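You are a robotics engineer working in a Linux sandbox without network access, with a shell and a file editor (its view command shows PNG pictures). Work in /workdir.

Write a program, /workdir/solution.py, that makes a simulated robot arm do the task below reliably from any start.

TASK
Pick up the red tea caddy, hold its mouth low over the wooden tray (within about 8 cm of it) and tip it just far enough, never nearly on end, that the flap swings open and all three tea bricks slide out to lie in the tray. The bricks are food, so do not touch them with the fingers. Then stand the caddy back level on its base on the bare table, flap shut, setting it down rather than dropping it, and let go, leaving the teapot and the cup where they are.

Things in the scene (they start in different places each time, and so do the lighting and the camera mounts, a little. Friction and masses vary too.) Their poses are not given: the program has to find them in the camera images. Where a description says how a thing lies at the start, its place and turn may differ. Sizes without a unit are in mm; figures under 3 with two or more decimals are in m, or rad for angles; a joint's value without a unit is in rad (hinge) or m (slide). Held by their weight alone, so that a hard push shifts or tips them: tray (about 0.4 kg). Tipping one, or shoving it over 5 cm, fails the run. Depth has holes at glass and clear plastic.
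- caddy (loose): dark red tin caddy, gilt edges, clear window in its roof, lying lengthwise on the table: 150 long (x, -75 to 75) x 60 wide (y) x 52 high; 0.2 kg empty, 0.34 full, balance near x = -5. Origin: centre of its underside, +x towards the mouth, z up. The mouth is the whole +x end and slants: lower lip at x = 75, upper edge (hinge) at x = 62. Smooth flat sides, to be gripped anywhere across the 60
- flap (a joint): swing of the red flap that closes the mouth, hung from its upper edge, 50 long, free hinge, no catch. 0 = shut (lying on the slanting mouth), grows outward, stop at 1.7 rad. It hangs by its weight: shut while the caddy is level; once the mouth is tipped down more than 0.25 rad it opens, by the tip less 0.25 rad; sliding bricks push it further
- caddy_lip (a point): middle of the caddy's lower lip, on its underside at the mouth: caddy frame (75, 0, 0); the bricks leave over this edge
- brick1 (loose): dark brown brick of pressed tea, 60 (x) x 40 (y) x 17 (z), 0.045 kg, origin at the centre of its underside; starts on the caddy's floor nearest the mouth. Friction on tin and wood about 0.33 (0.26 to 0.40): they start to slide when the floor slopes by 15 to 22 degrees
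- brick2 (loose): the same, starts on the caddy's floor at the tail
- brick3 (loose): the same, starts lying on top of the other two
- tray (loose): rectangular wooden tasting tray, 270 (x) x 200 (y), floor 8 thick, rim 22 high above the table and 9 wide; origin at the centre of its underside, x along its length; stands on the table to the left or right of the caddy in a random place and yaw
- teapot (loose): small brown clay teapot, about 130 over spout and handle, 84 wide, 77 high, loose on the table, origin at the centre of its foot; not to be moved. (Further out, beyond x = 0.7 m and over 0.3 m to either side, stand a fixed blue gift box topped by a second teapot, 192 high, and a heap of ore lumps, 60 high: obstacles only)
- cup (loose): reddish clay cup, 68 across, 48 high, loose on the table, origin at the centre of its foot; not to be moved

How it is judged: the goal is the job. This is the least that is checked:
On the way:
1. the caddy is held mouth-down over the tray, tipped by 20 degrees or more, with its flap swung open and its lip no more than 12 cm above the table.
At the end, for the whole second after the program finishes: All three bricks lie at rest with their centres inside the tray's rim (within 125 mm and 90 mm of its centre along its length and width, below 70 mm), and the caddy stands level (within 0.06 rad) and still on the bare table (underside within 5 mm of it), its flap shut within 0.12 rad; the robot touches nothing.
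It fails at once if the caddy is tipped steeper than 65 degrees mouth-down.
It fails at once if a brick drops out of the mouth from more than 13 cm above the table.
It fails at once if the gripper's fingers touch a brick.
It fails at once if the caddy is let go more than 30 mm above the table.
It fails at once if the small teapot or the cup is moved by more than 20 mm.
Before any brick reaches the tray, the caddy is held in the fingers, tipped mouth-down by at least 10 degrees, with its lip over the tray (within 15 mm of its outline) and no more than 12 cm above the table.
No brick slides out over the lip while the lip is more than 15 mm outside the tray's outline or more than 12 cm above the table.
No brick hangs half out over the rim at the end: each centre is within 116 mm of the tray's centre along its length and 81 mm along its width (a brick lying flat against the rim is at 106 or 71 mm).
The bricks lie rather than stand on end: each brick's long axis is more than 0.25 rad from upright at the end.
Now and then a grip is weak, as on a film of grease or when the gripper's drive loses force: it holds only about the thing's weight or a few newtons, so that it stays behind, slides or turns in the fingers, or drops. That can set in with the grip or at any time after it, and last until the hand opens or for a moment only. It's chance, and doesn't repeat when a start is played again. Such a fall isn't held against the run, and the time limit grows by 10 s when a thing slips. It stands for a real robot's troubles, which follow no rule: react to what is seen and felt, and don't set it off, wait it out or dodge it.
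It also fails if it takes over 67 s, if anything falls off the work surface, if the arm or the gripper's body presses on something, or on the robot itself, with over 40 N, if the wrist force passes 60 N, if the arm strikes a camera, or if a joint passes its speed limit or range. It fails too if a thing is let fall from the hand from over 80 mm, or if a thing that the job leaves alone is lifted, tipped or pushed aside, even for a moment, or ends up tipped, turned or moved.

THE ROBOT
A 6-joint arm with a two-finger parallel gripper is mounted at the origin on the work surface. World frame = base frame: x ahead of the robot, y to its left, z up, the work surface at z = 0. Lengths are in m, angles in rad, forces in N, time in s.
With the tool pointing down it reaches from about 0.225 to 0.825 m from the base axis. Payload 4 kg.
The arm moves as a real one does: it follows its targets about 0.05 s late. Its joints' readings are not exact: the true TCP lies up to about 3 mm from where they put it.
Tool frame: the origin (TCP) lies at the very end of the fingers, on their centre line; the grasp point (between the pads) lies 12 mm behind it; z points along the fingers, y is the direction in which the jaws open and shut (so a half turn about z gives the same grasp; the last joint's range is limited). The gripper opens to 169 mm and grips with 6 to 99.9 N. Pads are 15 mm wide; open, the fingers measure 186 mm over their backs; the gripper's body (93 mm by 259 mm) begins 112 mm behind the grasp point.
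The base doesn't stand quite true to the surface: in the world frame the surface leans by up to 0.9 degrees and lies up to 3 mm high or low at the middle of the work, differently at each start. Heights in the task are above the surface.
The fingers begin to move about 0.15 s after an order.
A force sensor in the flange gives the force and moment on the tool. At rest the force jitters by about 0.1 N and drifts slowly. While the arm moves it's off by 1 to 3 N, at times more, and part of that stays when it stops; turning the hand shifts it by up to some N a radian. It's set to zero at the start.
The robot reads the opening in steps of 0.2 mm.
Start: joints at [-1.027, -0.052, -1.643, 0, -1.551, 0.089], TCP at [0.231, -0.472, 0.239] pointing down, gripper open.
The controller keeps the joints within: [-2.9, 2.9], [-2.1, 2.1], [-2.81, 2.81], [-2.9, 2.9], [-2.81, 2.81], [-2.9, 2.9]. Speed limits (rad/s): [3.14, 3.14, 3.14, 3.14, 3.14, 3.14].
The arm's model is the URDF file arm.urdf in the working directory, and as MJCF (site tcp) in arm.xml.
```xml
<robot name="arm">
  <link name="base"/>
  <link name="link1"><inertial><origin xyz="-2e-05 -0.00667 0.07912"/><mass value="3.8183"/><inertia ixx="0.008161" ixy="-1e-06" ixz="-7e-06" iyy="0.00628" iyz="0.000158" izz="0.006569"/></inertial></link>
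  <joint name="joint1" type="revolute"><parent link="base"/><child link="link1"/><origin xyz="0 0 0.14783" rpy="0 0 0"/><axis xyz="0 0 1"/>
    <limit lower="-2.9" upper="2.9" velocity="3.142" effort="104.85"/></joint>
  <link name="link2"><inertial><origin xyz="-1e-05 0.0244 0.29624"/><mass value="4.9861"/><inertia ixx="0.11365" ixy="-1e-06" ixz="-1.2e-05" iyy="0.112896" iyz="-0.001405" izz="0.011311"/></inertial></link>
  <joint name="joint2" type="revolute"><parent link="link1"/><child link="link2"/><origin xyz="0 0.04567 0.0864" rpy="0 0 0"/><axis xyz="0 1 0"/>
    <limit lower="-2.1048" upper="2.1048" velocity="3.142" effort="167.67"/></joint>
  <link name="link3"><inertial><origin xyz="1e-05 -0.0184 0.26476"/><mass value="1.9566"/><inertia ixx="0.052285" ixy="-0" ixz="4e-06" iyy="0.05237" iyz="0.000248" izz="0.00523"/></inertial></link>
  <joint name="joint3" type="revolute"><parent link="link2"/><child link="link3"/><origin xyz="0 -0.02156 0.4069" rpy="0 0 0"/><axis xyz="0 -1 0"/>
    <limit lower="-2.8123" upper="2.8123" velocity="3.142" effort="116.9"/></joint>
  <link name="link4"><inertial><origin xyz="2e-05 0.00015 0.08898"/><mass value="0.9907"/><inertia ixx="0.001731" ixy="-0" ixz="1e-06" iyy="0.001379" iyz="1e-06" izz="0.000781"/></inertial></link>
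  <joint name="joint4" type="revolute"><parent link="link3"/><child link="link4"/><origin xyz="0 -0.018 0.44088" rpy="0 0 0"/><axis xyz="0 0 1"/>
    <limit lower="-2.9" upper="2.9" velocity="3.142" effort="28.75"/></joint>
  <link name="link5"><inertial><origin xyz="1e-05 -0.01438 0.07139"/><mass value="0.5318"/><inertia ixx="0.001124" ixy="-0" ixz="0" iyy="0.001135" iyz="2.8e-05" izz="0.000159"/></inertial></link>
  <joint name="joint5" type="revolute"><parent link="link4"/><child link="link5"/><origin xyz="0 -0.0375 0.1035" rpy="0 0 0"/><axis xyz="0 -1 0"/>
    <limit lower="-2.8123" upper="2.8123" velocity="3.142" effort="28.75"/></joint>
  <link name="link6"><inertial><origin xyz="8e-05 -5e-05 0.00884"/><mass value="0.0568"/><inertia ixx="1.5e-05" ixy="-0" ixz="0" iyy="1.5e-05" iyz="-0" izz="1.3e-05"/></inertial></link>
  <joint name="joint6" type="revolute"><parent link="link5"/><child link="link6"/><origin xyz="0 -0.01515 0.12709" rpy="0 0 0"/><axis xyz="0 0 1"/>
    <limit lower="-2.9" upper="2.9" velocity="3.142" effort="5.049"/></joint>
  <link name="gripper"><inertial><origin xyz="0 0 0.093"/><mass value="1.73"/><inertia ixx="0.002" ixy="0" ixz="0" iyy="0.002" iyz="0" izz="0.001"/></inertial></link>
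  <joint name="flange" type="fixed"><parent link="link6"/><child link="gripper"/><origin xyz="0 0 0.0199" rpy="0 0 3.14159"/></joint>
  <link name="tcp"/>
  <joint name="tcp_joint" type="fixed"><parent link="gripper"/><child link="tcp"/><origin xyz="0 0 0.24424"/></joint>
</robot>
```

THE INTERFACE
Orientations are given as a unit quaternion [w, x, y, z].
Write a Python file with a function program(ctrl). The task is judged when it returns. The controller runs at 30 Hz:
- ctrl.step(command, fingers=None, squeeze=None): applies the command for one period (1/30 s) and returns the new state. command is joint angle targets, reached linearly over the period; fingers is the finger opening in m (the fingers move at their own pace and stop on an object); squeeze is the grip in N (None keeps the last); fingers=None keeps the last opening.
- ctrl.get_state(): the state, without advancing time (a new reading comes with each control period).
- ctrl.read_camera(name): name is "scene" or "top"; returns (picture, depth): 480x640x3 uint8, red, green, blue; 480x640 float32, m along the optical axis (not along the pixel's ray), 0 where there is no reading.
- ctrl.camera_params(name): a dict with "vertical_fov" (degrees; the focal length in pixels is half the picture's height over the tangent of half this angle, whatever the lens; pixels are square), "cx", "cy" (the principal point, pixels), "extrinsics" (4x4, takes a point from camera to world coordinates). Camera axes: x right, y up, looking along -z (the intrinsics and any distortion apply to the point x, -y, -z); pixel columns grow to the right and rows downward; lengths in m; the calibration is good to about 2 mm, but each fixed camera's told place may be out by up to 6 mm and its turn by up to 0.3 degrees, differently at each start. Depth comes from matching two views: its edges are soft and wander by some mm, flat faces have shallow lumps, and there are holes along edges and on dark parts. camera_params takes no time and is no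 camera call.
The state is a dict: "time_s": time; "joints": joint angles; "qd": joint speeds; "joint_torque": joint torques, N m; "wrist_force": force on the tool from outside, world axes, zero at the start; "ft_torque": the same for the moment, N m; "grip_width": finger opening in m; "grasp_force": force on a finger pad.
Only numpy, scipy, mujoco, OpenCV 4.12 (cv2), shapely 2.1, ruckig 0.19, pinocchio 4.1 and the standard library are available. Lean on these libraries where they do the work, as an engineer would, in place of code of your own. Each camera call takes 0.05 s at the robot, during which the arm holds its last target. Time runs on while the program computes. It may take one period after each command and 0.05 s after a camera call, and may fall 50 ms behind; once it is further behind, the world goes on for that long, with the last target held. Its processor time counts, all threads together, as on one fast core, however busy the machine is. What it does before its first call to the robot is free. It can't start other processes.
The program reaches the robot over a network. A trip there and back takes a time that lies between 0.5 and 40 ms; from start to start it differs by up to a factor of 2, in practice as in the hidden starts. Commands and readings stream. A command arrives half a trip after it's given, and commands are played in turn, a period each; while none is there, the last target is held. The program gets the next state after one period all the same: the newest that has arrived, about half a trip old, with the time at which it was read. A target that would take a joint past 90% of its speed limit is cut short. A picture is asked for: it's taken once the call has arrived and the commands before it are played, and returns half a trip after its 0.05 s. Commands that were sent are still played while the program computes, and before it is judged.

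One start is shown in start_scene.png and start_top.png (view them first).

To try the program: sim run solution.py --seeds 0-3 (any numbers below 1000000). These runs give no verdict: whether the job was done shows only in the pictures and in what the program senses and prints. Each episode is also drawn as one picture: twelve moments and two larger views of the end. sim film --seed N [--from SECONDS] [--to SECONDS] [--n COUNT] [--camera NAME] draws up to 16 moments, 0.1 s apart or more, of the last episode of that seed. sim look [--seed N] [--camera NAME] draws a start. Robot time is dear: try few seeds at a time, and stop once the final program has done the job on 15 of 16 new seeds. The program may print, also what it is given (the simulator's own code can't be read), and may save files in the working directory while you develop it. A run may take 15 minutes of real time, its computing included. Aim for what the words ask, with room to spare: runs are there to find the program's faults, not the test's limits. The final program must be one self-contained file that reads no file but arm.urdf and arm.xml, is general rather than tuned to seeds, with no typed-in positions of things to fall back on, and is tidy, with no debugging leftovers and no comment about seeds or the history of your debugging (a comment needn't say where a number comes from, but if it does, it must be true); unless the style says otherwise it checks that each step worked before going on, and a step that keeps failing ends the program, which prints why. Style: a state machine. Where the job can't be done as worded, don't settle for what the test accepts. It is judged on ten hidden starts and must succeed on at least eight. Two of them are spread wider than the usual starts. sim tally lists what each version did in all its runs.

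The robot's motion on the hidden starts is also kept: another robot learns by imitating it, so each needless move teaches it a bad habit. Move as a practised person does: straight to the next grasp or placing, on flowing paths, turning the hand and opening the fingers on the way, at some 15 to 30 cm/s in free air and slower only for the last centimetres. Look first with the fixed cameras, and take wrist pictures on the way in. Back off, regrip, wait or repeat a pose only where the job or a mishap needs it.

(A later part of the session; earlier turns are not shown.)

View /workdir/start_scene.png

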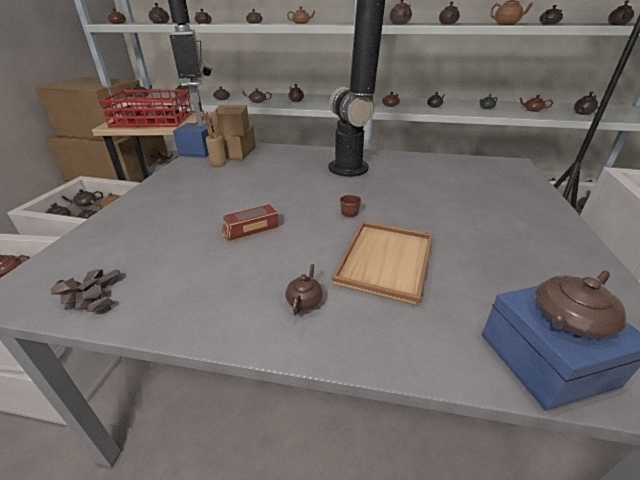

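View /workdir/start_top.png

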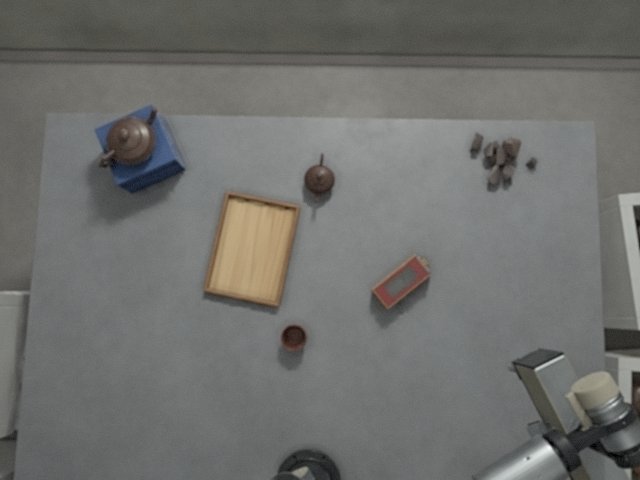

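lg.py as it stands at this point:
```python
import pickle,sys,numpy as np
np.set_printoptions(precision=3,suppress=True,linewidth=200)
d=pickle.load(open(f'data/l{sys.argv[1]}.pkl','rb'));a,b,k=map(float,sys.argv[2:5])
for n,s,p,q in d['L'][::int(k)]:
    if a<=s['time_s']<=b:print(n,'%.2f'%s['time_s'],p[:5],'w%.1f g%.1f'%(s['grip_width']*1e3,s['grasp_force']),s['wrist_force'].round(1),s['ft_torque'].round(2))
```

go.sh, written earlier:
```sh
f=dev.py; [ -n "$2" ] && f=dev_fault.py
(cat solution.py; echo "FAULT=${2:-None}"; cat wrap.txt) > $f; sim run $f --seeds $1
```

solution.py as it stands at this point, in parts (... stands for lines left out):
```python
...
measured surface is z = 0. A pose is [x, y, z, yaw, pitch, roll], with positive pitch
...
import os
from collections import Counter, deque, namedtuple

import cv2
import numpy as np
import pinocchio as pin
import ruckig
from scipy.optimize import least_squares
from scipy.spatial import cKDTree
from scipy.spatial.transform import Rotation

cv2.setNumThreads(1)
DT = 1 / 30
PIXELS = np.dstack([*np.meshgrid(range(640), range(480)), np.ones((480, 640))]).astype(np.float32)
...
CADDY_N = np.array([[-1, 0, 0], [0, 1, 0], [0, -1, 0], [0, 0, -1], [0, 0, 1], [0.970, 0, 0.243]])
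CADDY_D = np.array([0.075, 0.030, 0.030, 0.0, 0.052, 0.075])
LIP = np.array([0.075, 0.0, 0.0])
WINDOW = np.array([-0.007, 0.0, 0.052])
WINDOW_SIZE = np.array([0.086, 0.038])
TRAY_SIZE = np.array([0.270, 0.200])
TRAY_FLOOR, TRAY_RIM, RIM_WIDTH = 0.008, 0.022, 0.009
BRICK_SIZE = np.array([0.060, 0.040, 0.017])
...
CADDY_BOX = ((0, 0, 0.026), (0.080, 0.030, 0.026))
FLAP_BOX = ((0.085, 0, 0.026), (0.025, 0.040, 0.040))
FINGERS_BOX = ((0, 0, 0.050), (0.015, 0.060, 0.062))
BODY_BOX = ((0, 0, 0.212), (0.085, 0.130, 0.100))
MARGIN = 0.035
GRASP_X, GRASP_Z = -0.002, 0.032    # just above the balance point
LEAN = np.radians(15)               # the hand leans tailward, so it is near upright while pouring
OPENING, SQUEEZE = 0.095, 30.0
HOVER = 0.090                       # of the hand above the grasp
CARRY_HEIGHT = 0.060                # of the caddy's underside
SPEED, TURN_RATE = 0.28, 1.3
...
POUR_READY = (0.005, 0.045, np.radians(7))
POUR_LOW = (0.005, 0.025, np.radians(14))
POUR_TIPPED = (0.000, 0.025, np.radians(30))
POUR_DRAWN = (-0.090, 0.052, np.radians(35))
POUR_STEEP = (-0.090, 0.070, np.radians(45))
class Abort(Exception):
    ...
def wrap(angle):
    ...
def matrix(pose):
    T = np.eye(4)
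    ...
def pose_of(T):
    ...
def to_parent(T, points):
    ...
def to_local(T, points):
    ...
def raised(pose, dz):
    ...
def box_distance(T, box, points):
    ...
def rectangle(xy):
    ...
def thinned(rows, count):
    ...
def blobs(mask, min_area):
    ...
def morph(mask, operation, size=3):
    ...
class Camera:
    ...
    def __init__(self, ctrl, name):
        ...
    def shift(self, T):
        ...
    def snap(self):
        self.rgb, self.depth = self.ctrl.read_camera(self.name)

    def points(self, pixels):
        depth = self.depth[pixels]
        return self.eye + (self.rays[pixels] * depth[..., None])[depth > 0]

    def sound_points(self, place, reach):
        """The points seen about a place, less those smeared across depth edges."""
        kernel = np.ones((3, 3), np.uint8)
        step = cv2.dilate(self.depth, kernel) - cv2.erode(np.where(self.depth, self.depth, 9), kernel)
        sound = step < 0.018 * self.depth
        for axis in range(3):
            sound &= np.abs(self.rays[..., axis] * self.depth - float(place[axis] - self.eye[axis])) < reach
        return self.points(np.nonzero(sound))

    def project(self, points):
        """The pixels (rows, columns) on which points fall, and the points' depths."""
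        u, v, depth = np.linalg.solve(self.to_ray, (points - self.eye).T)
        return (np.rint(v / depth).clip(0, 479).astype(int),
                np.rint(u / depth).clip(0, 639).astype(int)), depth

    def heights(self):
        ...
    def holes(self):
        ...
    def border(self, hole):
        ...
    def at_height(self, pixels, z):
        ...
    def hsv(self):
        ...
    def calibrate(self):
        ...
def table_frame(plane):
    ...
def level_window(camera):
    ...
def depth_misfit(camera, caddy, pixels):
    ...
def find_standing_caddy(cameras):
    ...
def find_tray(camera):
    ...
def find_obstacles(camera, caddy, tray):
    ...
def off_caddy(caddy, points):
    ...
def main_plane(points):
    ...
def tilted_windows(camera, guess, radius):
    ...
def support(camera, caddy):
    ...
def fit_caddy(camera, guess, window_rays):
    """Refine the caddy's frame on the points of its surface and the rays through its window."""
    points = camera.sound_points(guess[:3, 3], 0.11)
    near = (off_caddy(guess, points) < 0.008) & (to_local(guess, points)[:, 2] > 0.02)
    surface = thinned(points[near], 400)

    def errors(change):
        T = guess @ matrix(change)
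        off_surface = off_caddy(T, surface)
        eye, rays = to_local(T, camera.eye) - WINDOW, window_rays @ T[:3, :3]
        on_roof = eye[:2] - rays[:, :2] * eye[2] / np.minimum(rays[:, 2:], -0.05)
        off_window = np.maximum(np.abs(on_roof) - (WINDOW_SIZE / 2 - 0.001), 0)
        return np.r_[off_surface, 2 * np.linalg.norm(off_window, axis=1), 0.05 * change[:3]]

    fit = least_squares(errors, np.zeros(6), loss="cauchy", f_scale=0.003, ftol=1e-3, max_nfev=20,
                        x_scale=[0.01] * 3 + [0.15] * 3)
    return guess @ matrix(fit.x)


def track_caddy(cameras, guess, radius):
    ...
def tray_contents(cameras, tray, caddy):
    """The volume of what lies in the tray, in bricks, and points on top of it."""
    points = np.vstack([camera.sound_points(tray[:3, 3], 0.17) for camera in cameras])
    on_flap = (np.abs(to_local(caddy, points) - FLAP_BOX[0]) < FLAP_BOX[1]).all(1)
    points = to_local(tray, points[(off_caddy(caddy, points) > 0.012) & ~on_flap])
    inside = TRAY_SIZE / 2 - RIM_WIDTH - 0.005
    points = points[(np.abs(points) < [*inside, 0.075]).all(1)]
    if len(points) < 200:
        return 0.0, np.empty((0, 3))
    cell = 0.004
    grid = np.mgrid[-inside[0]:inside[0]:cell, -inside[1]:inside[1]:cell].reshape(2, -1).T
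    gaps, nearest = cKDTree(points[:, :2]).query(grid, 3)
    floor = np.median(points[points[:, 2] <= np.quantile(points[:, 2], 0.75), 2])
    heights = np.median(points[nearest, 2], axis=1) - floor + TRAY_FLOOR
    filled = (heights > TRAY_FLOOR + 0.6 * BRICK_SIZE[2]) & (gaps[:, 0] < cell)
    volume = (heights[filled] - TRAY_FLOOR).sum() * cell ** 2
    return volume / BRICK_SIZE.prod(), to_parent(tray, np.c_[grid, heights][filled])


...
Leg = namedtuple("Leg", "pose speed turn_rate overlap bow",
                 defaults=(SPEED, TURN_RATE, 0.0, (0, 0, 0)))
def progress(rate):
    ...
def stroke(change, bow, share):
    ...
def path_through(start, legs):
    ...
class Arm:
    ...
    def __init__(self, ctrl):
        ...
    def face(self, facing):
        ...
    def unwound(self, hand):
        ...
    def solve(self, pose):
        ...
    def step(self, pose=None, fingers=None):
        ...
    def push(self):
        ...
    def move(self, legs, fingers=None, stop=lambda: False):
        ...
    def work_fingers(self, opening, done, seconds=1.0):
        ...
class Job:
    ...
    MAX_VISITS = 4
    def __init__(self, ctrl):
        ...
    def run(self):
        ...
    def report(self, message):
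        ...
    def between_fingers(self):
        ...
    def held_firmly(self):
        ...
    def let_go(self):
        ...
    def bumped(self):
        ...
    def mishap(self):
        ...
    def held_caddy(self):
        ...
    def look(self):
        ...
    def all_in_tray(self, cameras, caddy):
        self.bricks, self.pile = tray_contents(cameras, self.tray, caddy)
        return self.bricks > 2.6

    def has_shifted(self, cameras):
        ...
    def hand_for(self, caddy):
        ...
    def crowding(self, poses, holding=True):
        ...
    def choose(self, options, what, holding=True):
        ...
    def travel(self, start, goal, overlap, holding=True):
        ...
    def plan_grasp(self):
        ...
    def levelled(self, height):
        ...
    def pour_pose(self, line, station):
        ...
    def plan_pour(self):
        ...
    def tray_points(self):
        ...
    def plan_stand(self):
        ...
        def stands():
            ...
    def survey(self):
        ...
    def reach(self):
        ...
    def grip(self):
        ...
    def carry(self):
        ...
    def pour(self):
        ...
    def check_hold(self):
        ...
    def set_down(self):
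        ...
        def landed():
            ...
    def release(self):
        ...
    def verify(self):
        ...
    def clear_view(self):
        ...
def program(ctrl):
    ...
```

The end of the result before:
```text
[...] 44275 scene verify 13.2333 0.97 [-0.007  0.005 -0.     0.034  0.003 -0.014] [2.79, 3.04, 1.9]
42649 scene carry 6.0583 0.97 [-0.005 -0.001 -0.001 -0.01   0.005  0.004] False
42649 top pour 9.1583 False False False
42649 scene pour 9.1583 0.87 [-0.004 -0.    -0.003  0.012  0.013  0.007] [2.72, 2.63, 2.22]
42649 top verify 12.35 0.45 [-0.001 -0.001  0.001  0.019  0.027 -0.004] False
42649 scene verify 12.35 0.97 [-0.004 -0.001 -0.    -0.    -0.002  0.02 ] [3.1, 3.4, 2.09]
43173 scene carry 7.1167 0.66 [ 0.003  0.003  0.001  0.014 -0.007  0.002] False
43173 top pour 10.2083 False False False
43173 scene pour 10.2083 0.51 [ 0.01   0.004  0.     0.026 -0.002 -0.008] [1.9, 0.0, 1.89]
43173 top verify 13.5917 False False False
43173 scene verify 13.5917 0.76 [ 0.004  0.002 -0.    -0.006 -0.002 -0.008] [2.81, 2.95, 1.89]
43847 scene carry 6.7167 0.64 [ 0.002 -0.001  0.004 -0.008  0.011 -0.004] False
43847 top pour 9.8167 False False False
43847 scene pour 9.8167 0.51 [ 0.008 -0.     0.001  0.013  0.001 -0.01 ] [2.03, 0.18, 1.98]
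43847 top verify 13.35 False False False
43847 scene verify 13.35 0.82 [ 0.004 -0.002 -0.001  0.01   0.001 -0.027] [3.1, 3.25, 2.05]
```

```bash
cd /workdir; cat ed.py - > e3.py <<'E'
cut("    def sound_points","    def project",'''    def points_about(self, place, reach, mend=False):
        """The points seen about a place. Those smeared across depth edges are left out or, to
        mend them, moved along their rays to the height of the nearest sound pixel."""
        (rows, cols), _ = self.project(place + np.mgrid[-1:2:2, -1:2:2, -1:2:2].reshape(3, -1).T * reach)
        block = np.s_[rows.min():rows.max() + 1, cols.min():cols.max() + 1]
        depth, rays, kernel = self.depth[block], self.rays[block], np.ones((3, 3), np.uint8)
        step = cv2.dilate(depth, kernel) - cv2.erode(np.where(depth > 0, depth, 9), kernel)
        sound = (depth > 0) & (step < 0.018 * depth)
        if mend:
            nearest = distance_transform_edt(~sound, return_distances=False, return_indices=True)
            depth = (rays[..., 2] * depth)[tuple(nearest)] / np.minimum(rays[..., 2], -1e-3)
            sound = depth > 0
        points = self.eye + rays[sound] * depth[sound, None]
        return points[(np.abs(points - place) < reach).all(1)]

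''')
rep("camera.sound_points(guess[:3, 3], 0.11)","camera.points_about(guess[:3, 3], 0.11)")
rep("[camera.sound_points(tray[:3, 3], 0.17) for camera in cameras]","[c.points_about(tray[:3, 3], [0.17, 0.17, 0.075], mend=True) for c in cameras]")
rep("(np.abs(points) < [*inside, 0.075])","(np.abs(points[:, :2]) < inside)")
rep("from scipy.optimize","from scipy.ndimage import distance_transform_edt\nfrom scipy.optimize")
open('solution.py','w').write(s)
E
python e3.py; python rep.py 44213 44275 42649 43173 43847 | grep 'scene [pv]'
```

```text
44213 scene pour 9.9417 0.79 [ 0.007  0.001  0.002 -0.029 -0.009 -0.   ] [0.49, 0.01, 3.14]
44213 scene verify 13.5333 0.91 [ 0.005  0.001 -0.001  0.012 -0.002  0.034] [3.05, 2.97, 3.03]
44275 scene pour 9.6417 0.82 [-0.005  0.005  0.001  0.05   0.005  0.018] [3.35, 2.9, 2.8]
44275 scene verify 13.2333 0.97 [-0.007  0.005 -0.     0.034  0.003 -0.014] [3.2, 3.63, 2.64]
42649 scene pour 9.1583 0.87 [-0.004 -0.    -0.003  0.012  0.013  0.007] [3.25, 3.13, 2.87]
42649 scene verify 12.35 0.97 [-0.004 -0.001 -0.    -0.    -0.002  0.02 ] [3.11, 3.39, 2.74]
43173 scene pour 10.2083 0.51 [ 0.01   0.004  0.     0.026 -0.002 -0.008] [3.57, 0.0, 2.92]
43173 scene verify 13.5917 0.76 [ 0.004  0.002 -0.    -0.006 -0.002 -0.008] [2.86, 2.96, 2.83]
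43847 scene pour 9.8167 0.51 [ 0.008 -0.     0.001  0.013  0.001 -0.01 ] [3.46, 0.81, 3.06]
43847 scene verify 13.35 0.82 [ 0.004 -0.002 -0.001  0.01   0.001 -0.027] [3.16, 3.27, 3.04]
```

```bash
cd /workdir; cat ed.py - > e4.py <<'E'
rep("self.bricks > 2.6","self.bricks > 2.4")
rep("[c.points_about(tray[:3, 3], [0.17, 0.17, 0.075], mend=True) for c in cameras]",'''[c.points_about(tray[:3, 3], [0.17, 0.17, 0.075], mend=c.name == "scene")
                        for c in cameras]''')
open('solution.py','w').write(s)
E
python e4.py; sh go.sh 5 "('carry',1,22,0.062)"; sh go.sh 6 "('carry',55,4,0.066)"; sh go.sh 7 "('pour',38,4,0.066)"; sh go.sh 8 "('set_down',8,4,0.066)"
```

```text
seed 5: ran (18.22 s, 0.06 s of it while the program computed)
  peaks (forces smoothed over 0.04 s; joint_speed as a share of its limit): {'wrist_N': 8.45, 'joint_speed': 0.49}
  printed:
    [survey 0.0] [reach 0.0] [grip 2.5] [carry 2.8]   3.0 s: the grip has weakened
    [set_down 3.0] [release 4.5] [verify 5.8] [reach 5.8] [grip 7.0] [carry 7.4] [pour 10.4]  13.5 s: 3.4 bricks' worth seen in the tray
    [set_down 13.5] [release 15.5] [verify 16.7]  16.7 s: done: the bricks lie in the tray and the caddy stands on the table
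    log 43461
seed 5 drawn, picture: /workdir/pics/film_15_5.png
1 run
seed 6: stopped at 9.97 s: the arm or the gripper's body pressed on something with over 40 N (gripper body/arm wrist3 on table_c0) (9.97 s)
  peaks (forces smoothed over 0.04 s; joint_speed as a share of its limit): {'wrist_N': 46.84, 'joint_speed': 0.39}
  printed:
    [survey 0.0] [reach 0.0] [grip 4.2] [carry 4.6]   6.7 s: the grip has weakened
      6.7 s: the held caddy's window is out of sight
    [set_down 6.7]   6.8 s: the caddy has slipped from the fingers
    [release 6.8] [verify 8.3] [reach 8.3] 
seed 6 drawn, picture: /workdir/pics/film_16_6.png
1 run
seed 7: ran (19.15 s, 0.05 s of it while the program computed)
  peaks (forces smoothed over 0.04 s; joint_speed as a share of its limit): {'wrist_N': 5.93, 'joint_speed': 0.55}
  printed:
    [survey 0.0] [reach 0.0] [grip 3.1] [carry 3.4] [pour 5.9]   7.6 s: the caddy has slipped from the fingers
    [release 7.6] [verify 9.0] [reach 9.0] [grip 10.6] [carry 11.0] [pour 12.1]  14.4 s: 3.2 bricks' worth seen in the tray
    [set_down 14.4] [release 16.4] [verify 17.7]  17.7 s: done: the bricks lie in the tray and the caddy stands on the table
    log 41069
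seed 7 drawn, picture: /workdir/pics/film_17_7.png
1 run
seed 8: ran (19.53 s, 0.05 s of it while the program computed)
  peaks (forces smoothed over 0.04 s; joint_speed as a share of its limit): {'wrist_N': 6.17, 'joint_speed': 0.56}
  printed:
    [survey 0.0] [reach 0.0] [grip 4.0] [carry 4.4] [pour 7.0]  10.1 s: 2.8 bricks' worth seen in the tray
    [set_down 10.1]  10.9 s: the caddy has slipped from the fingers
    [release 10.9] [verify 12.4] [reach 12.4] [grip 13.9] [set_down 14.3]  14.4 s: the caddy met something
    [set_down 14.4] [release 16.8] [verify 18.1]  18.1 s: done: the bricks lie in the tray and the caddy stands on the table
    log 46394
seed 8 drawn, picture: /workdir/pics/film_18_8.png
1 run
```

View /workdir/pics/film_16_6.png

View /workdir/pics/film_17_7.png

View /workdir/pics/film_18_8.png

```bash
cd /workdir; ls data; python lg.py 46394f 14.1 14.8 1; python lg.py 43461f 2.8 4.6 3
```

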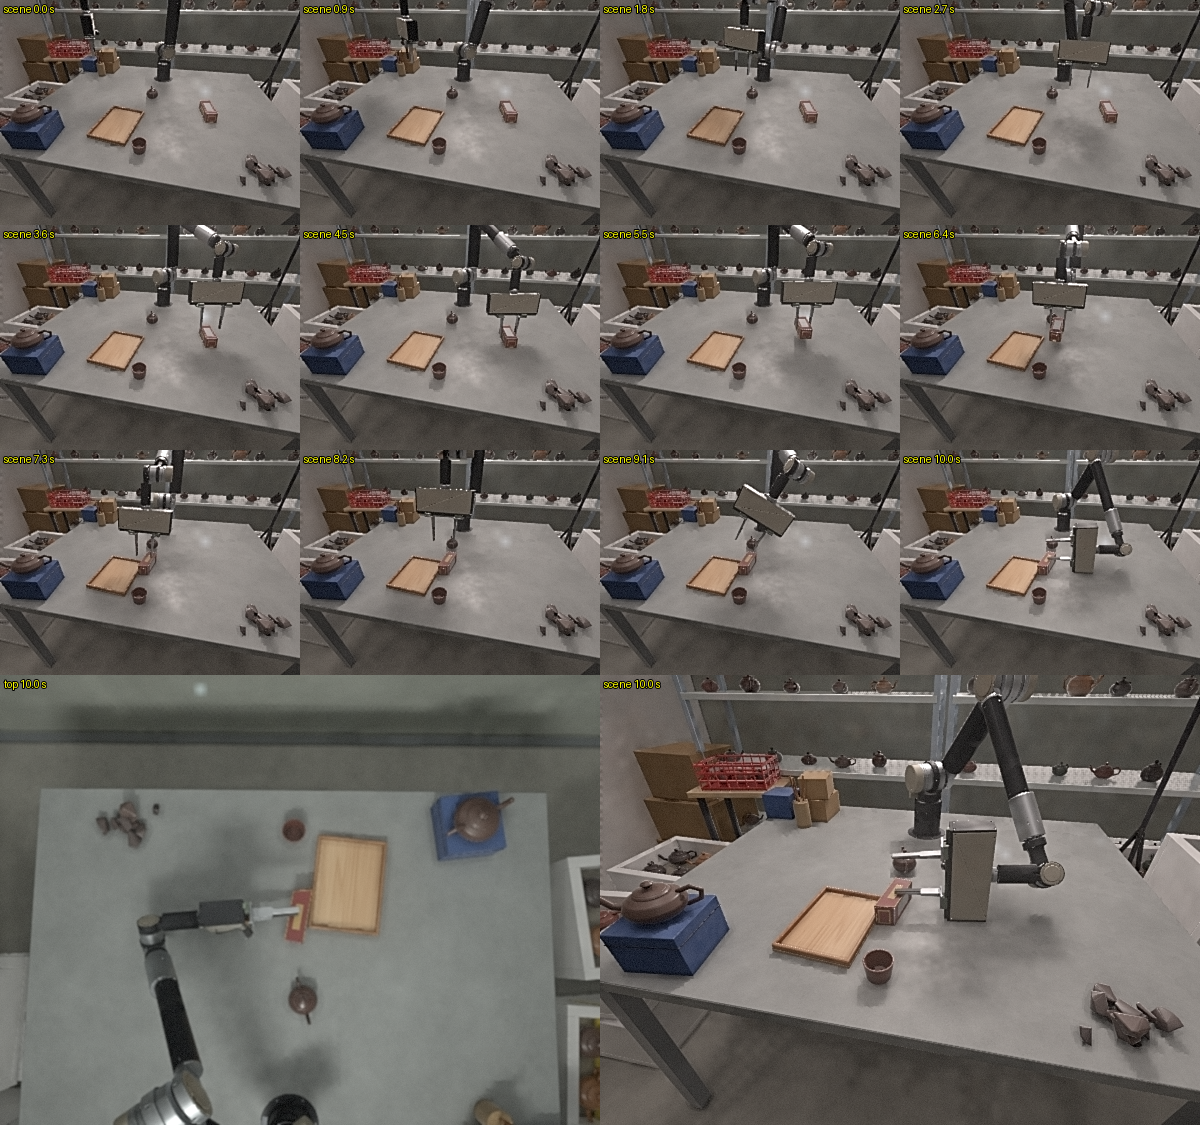

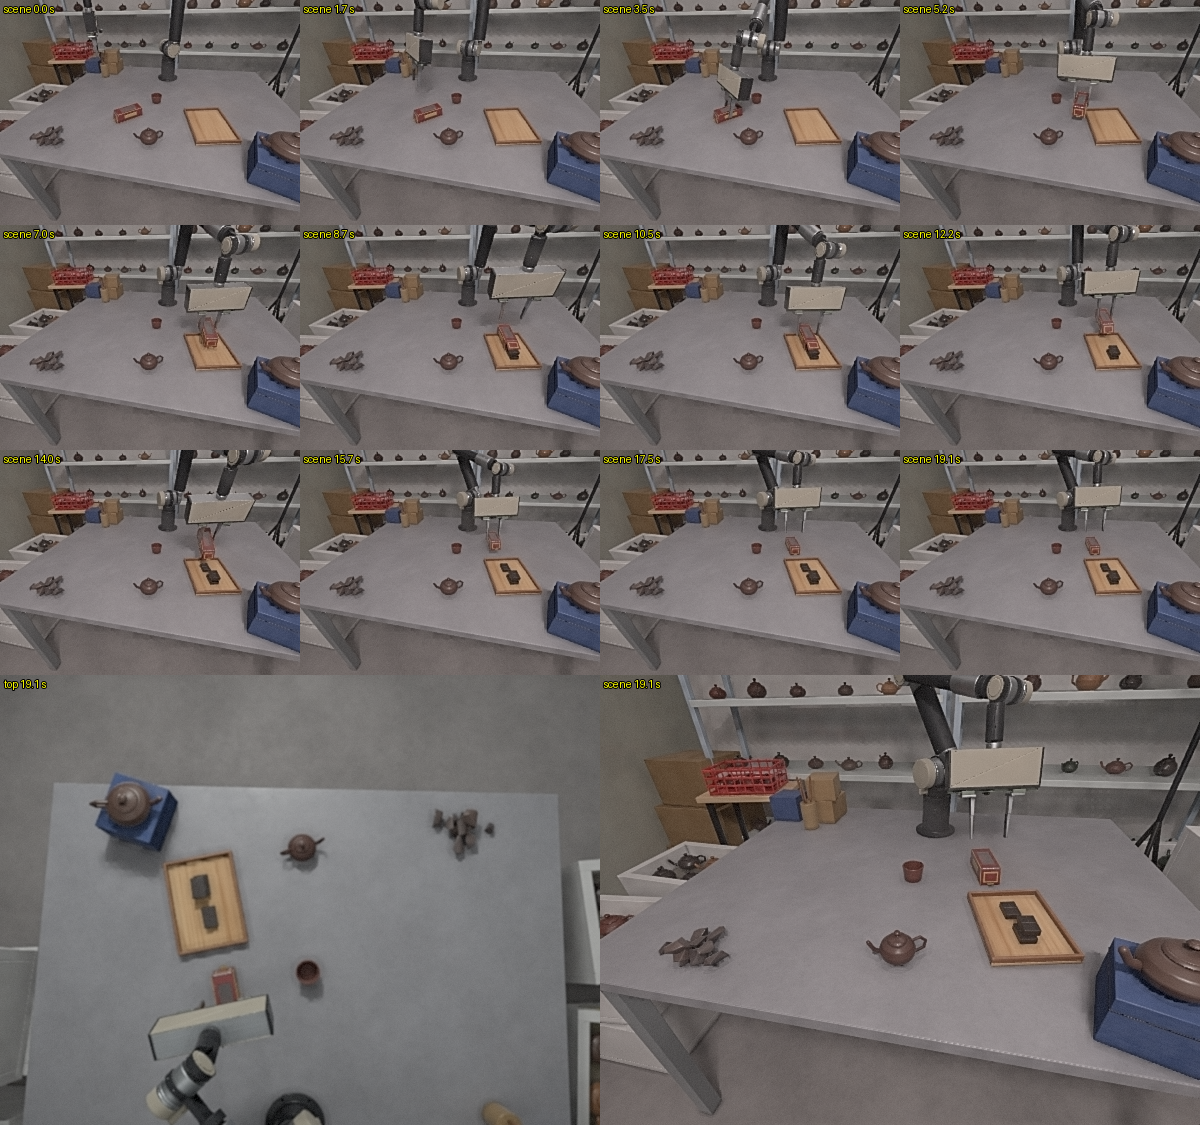

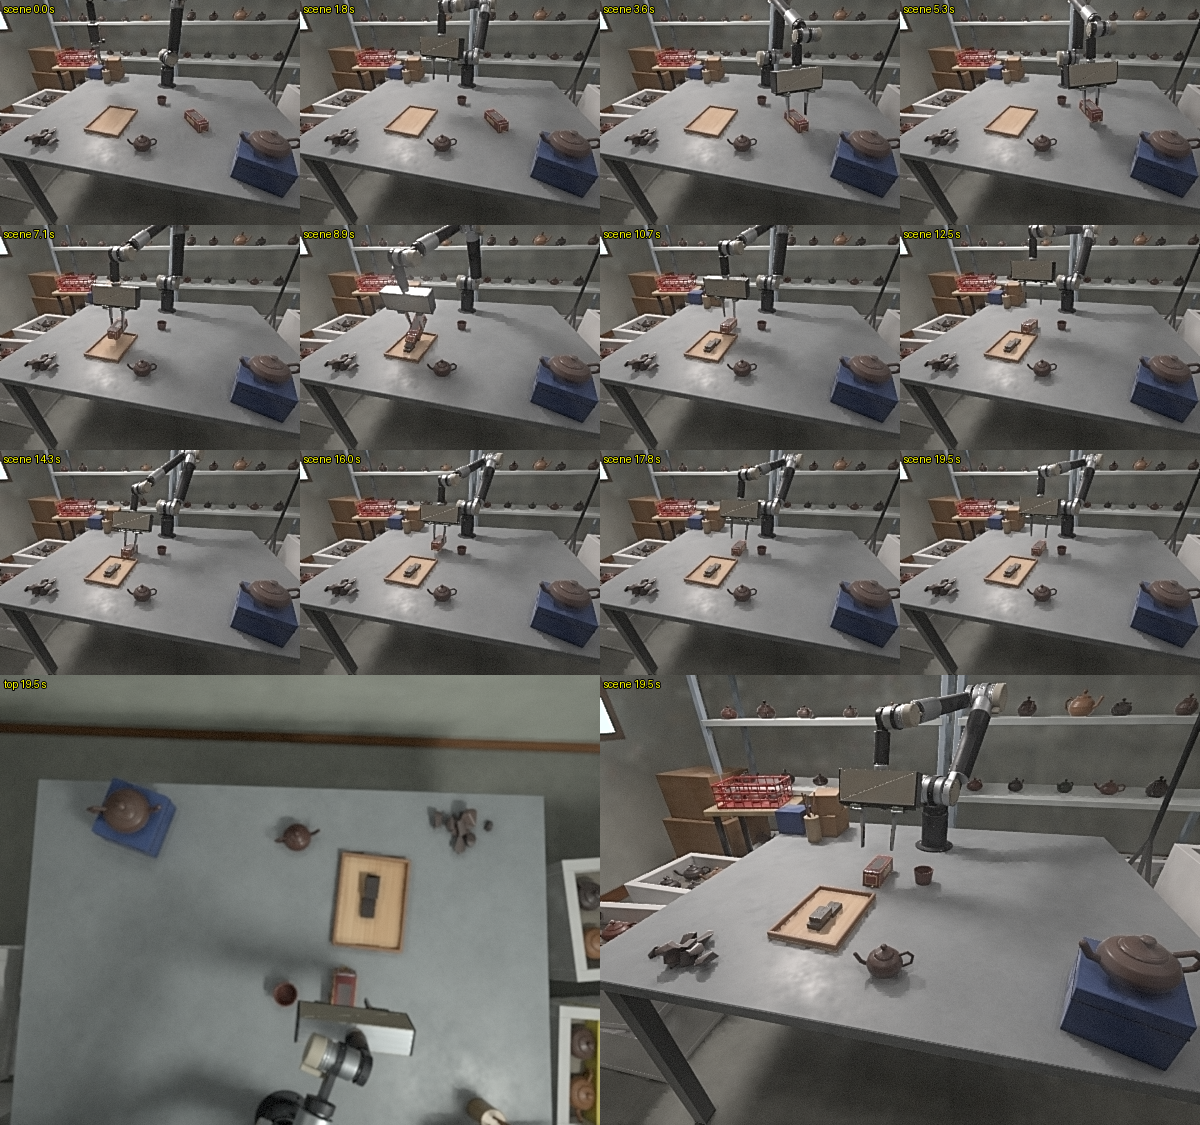

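```text
l41069f.pkl
l42649.pkl
l43173.pkl
l43461f.pkl
l43847.pkl
l44213.pkl
l44275.pkl
l46394f.pkl
s0.pkl
s1.pkl
s2.pkl
s3.pkl
s4.pkl
s5.pkl
s6.pkl
s7.pkl
grip 14.12 [ 0.415 -0.199  0.044 -0.103 -0.432] w90.9 g0.0 [4.4 0.3 1. ] [ 0.09  0.69 -0.05]
grip 14.15 [ 0.415 -0.199  0.044 -0.103 -0.432] w84.8 g0.0 [4.2 0.1 0.8] [ 0.09  0.67 -0.05]
grip 14.18 [ 0.415 -0.199  0.044 -0.103 -0.432] w77.4 g0.0 [ 4.5 -0.   1. ] [ 0.09  0.68 -0.05]
grip 14.22 [ 0.415 -0.199  0.044 -0.103 -0.432] w69.6 g0.0 [4.6 0.1 1. ] [ 0.1   0.67 -0.05]
grip 14.25 [ 0.415 -0.199  0.044 -0.103 -0.432] w61.5 g3.7 [ 4.1 -2.3  1.7] [0.89 0.47 0.34]
grip 14.28 [ 0.415 -0.199  0.044 -0.103 -0.432] w59.8 g29.9 [ 4.6 -0.7  1.4] [-0.04  0.75 -0.11]
set_down 14.32 [ 0.415 -0.199  0.044 -0.103 -0.431] w59.8 g29.9 [4.1 0.1 1.8] [ 0.14  0.74 -0.03]
set_down 14.35 [ 0.415 -0.199  0.044 -0.103 -0.431] w59.8 g29.9 [3.8 0.2 2.1] [ 0.13  0.71 -0.04]
set_down 14.38 [ 0.415 -0.199  0.044 -0.103 -0.43 ] w59.8 g29.9 [3.7 0.3 3.6] [ 0.17  0.63 -0.01]
set_down 14.42 [ 0.415 -0.199  0.045 -0.103 -0.427] w59.8 g29.9 [2.7 1.  6.8] [0.32 0.4  0.06]
set_down 14.57 [ 0.415 -0.199  0.045 -0.103 -0.427] w59.8 g29.9 [4.8 0.1 3. ] [ 0.02  0.28 -0.06]
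set_down 14.60 [ 0.415 -0.199  0.045 -0.103 -0.427] w59.8 g29.9 [5.  0.1 2.8] [ 0.03  0.33 -0.05]
set_down 14.63 [ 0.415 -0.199  0.046 -0.103 -0.426] w59.8 g29.9 [ 4.9 -0.1  1.6] [ 0.02  0.42 -0.06]
set_down 14.67 [ 0.415 -0.199  0.046 -0.103 -0.423] w59.8 g29.9 [ 4.5 -0.2  0.5] [ 0.04  0.59 -0.06]
set_down 14.70 [ 0.415 -0.199  0.047 -0.103 -0.419] w59.8 g29.9 [ 4.1 -0.1 -0.8] [ 0.09  0.68 -0.04]
set_down 14.73 [ 0.415 -0.2    0.049 -0.103 -0.413] w59.8 g29.9 [ 3.9 -0.7 -2.3] [ 0.06  0.93 -0.07]
set_down 14.77 [ 0.416 -0.2    0.051 -0.103 -0.405] w59.8 g29.9 [ 3.6  0.3 -4.3] [ 0.11  1.06 -0.05]
set_down 14.80 [ 0.416 -0.2    0.054 -0.103 -0.396] w59.8 g29.9 [ 3.5  0.4 -4. ] [ 0.13  1.07 -0.04]
carry 2.86 [ 0.483 -0.293  0.032 -0.351 -0.262] w59.8 g29.9 [-3.1 -1.2  0.6] [-0.1   0.65  0.08]
carry 2.96 [ 0.483 -0.293  0.033 -0.351 -0.262] w59.8 g29.9 [-2.9 -1.1  0.3] [-0.12  0.66  0.07]
set_down 3.18 [ 0.483 -0.293  0.035 -0.351 -0.262] w62.0 g0.0 [-2.8 -1.3 -0.7] [0.02 0.59 0.09]
set_down 3.28 [ 0.483 -0.293  0.037 -0.351 -0.262] w62.0 g0.0 [-3.4 -1.3 -1.2] [0.02 0.65 0.1 ]
set_down 3.38 [ 0.483 -0.293  0.039 -0.351 -0.262] w62.0 g0.0 [-2.7 -1.  -0.4] [0.03 0.58 0.09]
set_down 3.48 [ 0.483 -0.293  0.038 -0.351 -0.262] w62.0 g0.0 [-2.7 -1.4 -1.2] [-0.01  0.55  0.09]
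set_down 3.58 [ 0.483 -0.293  0.036 -0.351 -0.262] w62.0 g0.0 [-3.3 -1.1 -1.4] [0.04 0.63 0.11]
set_down 3.68 [ 0.483 -0.293  0.034 -0.351 -0.262] w62.0 g0.0 [-2.7 -0.9 -0.9] [0.04 0.58 0.09]
set_down 3.78 [ 0.483 -0.293  0.032 -0.351 -0.262] w62.0 g0.0 [-2.7 -1.6 -0.9] [0.02 0.59 0.12]
set_down 3.88 [ 0.483 -0.293  0.03  -0.351 -0.262] w62.0 g0.0 [-2.8 -1.1 -0.7] [0.06 0.61 0.1 ]
set_down 3.98 [ 0.483 -0.293  0.028 -0.351 -0.262] w62.0 g0.0 [-2.4 -1.1 -0.4] [0.05 0.59 0.1 ]
set_down 4.08 [ 0.483 -0.293  0.026 -0.351 -0.262] w62.0 g0.0 [-2.3 -1.1 -0.7] [0.04 0.58 0.08]
set_down 4.18 [ 0.483 -0.293  0.024 -0.351 -0.262] w62.0 g0.0 [-2.5 -1.1 -0.7] [0.04 0.6  0.09]
set_down 4.28 [ 0.483 -0.293  0.023 -0.351 -0.262] w62.0 g0.0 [-2.7 -1.1 -0.6] [0.04 0.61 0.1 ]
set_down 4.38 [ 0.483 -0.293  0.022 -0.351 -0.262] w62.0 g0.0 [-2.6 -1.2 -0.3] [0.06 0.6  0.09]
set_down 4.48 [ 0.483 -0.293  0.022 -0.351 -0.262] w62.0 g0.0 [-2.6 -0.8 -0.4] [0.07 0.57 0.09]
release 4.58 [ 0.483 -0.293  0.022 -0.351 -0.262] w62.0 g0.0 [-2.5 -1.1 -0.3] [0.06 0.57 0.08]
```

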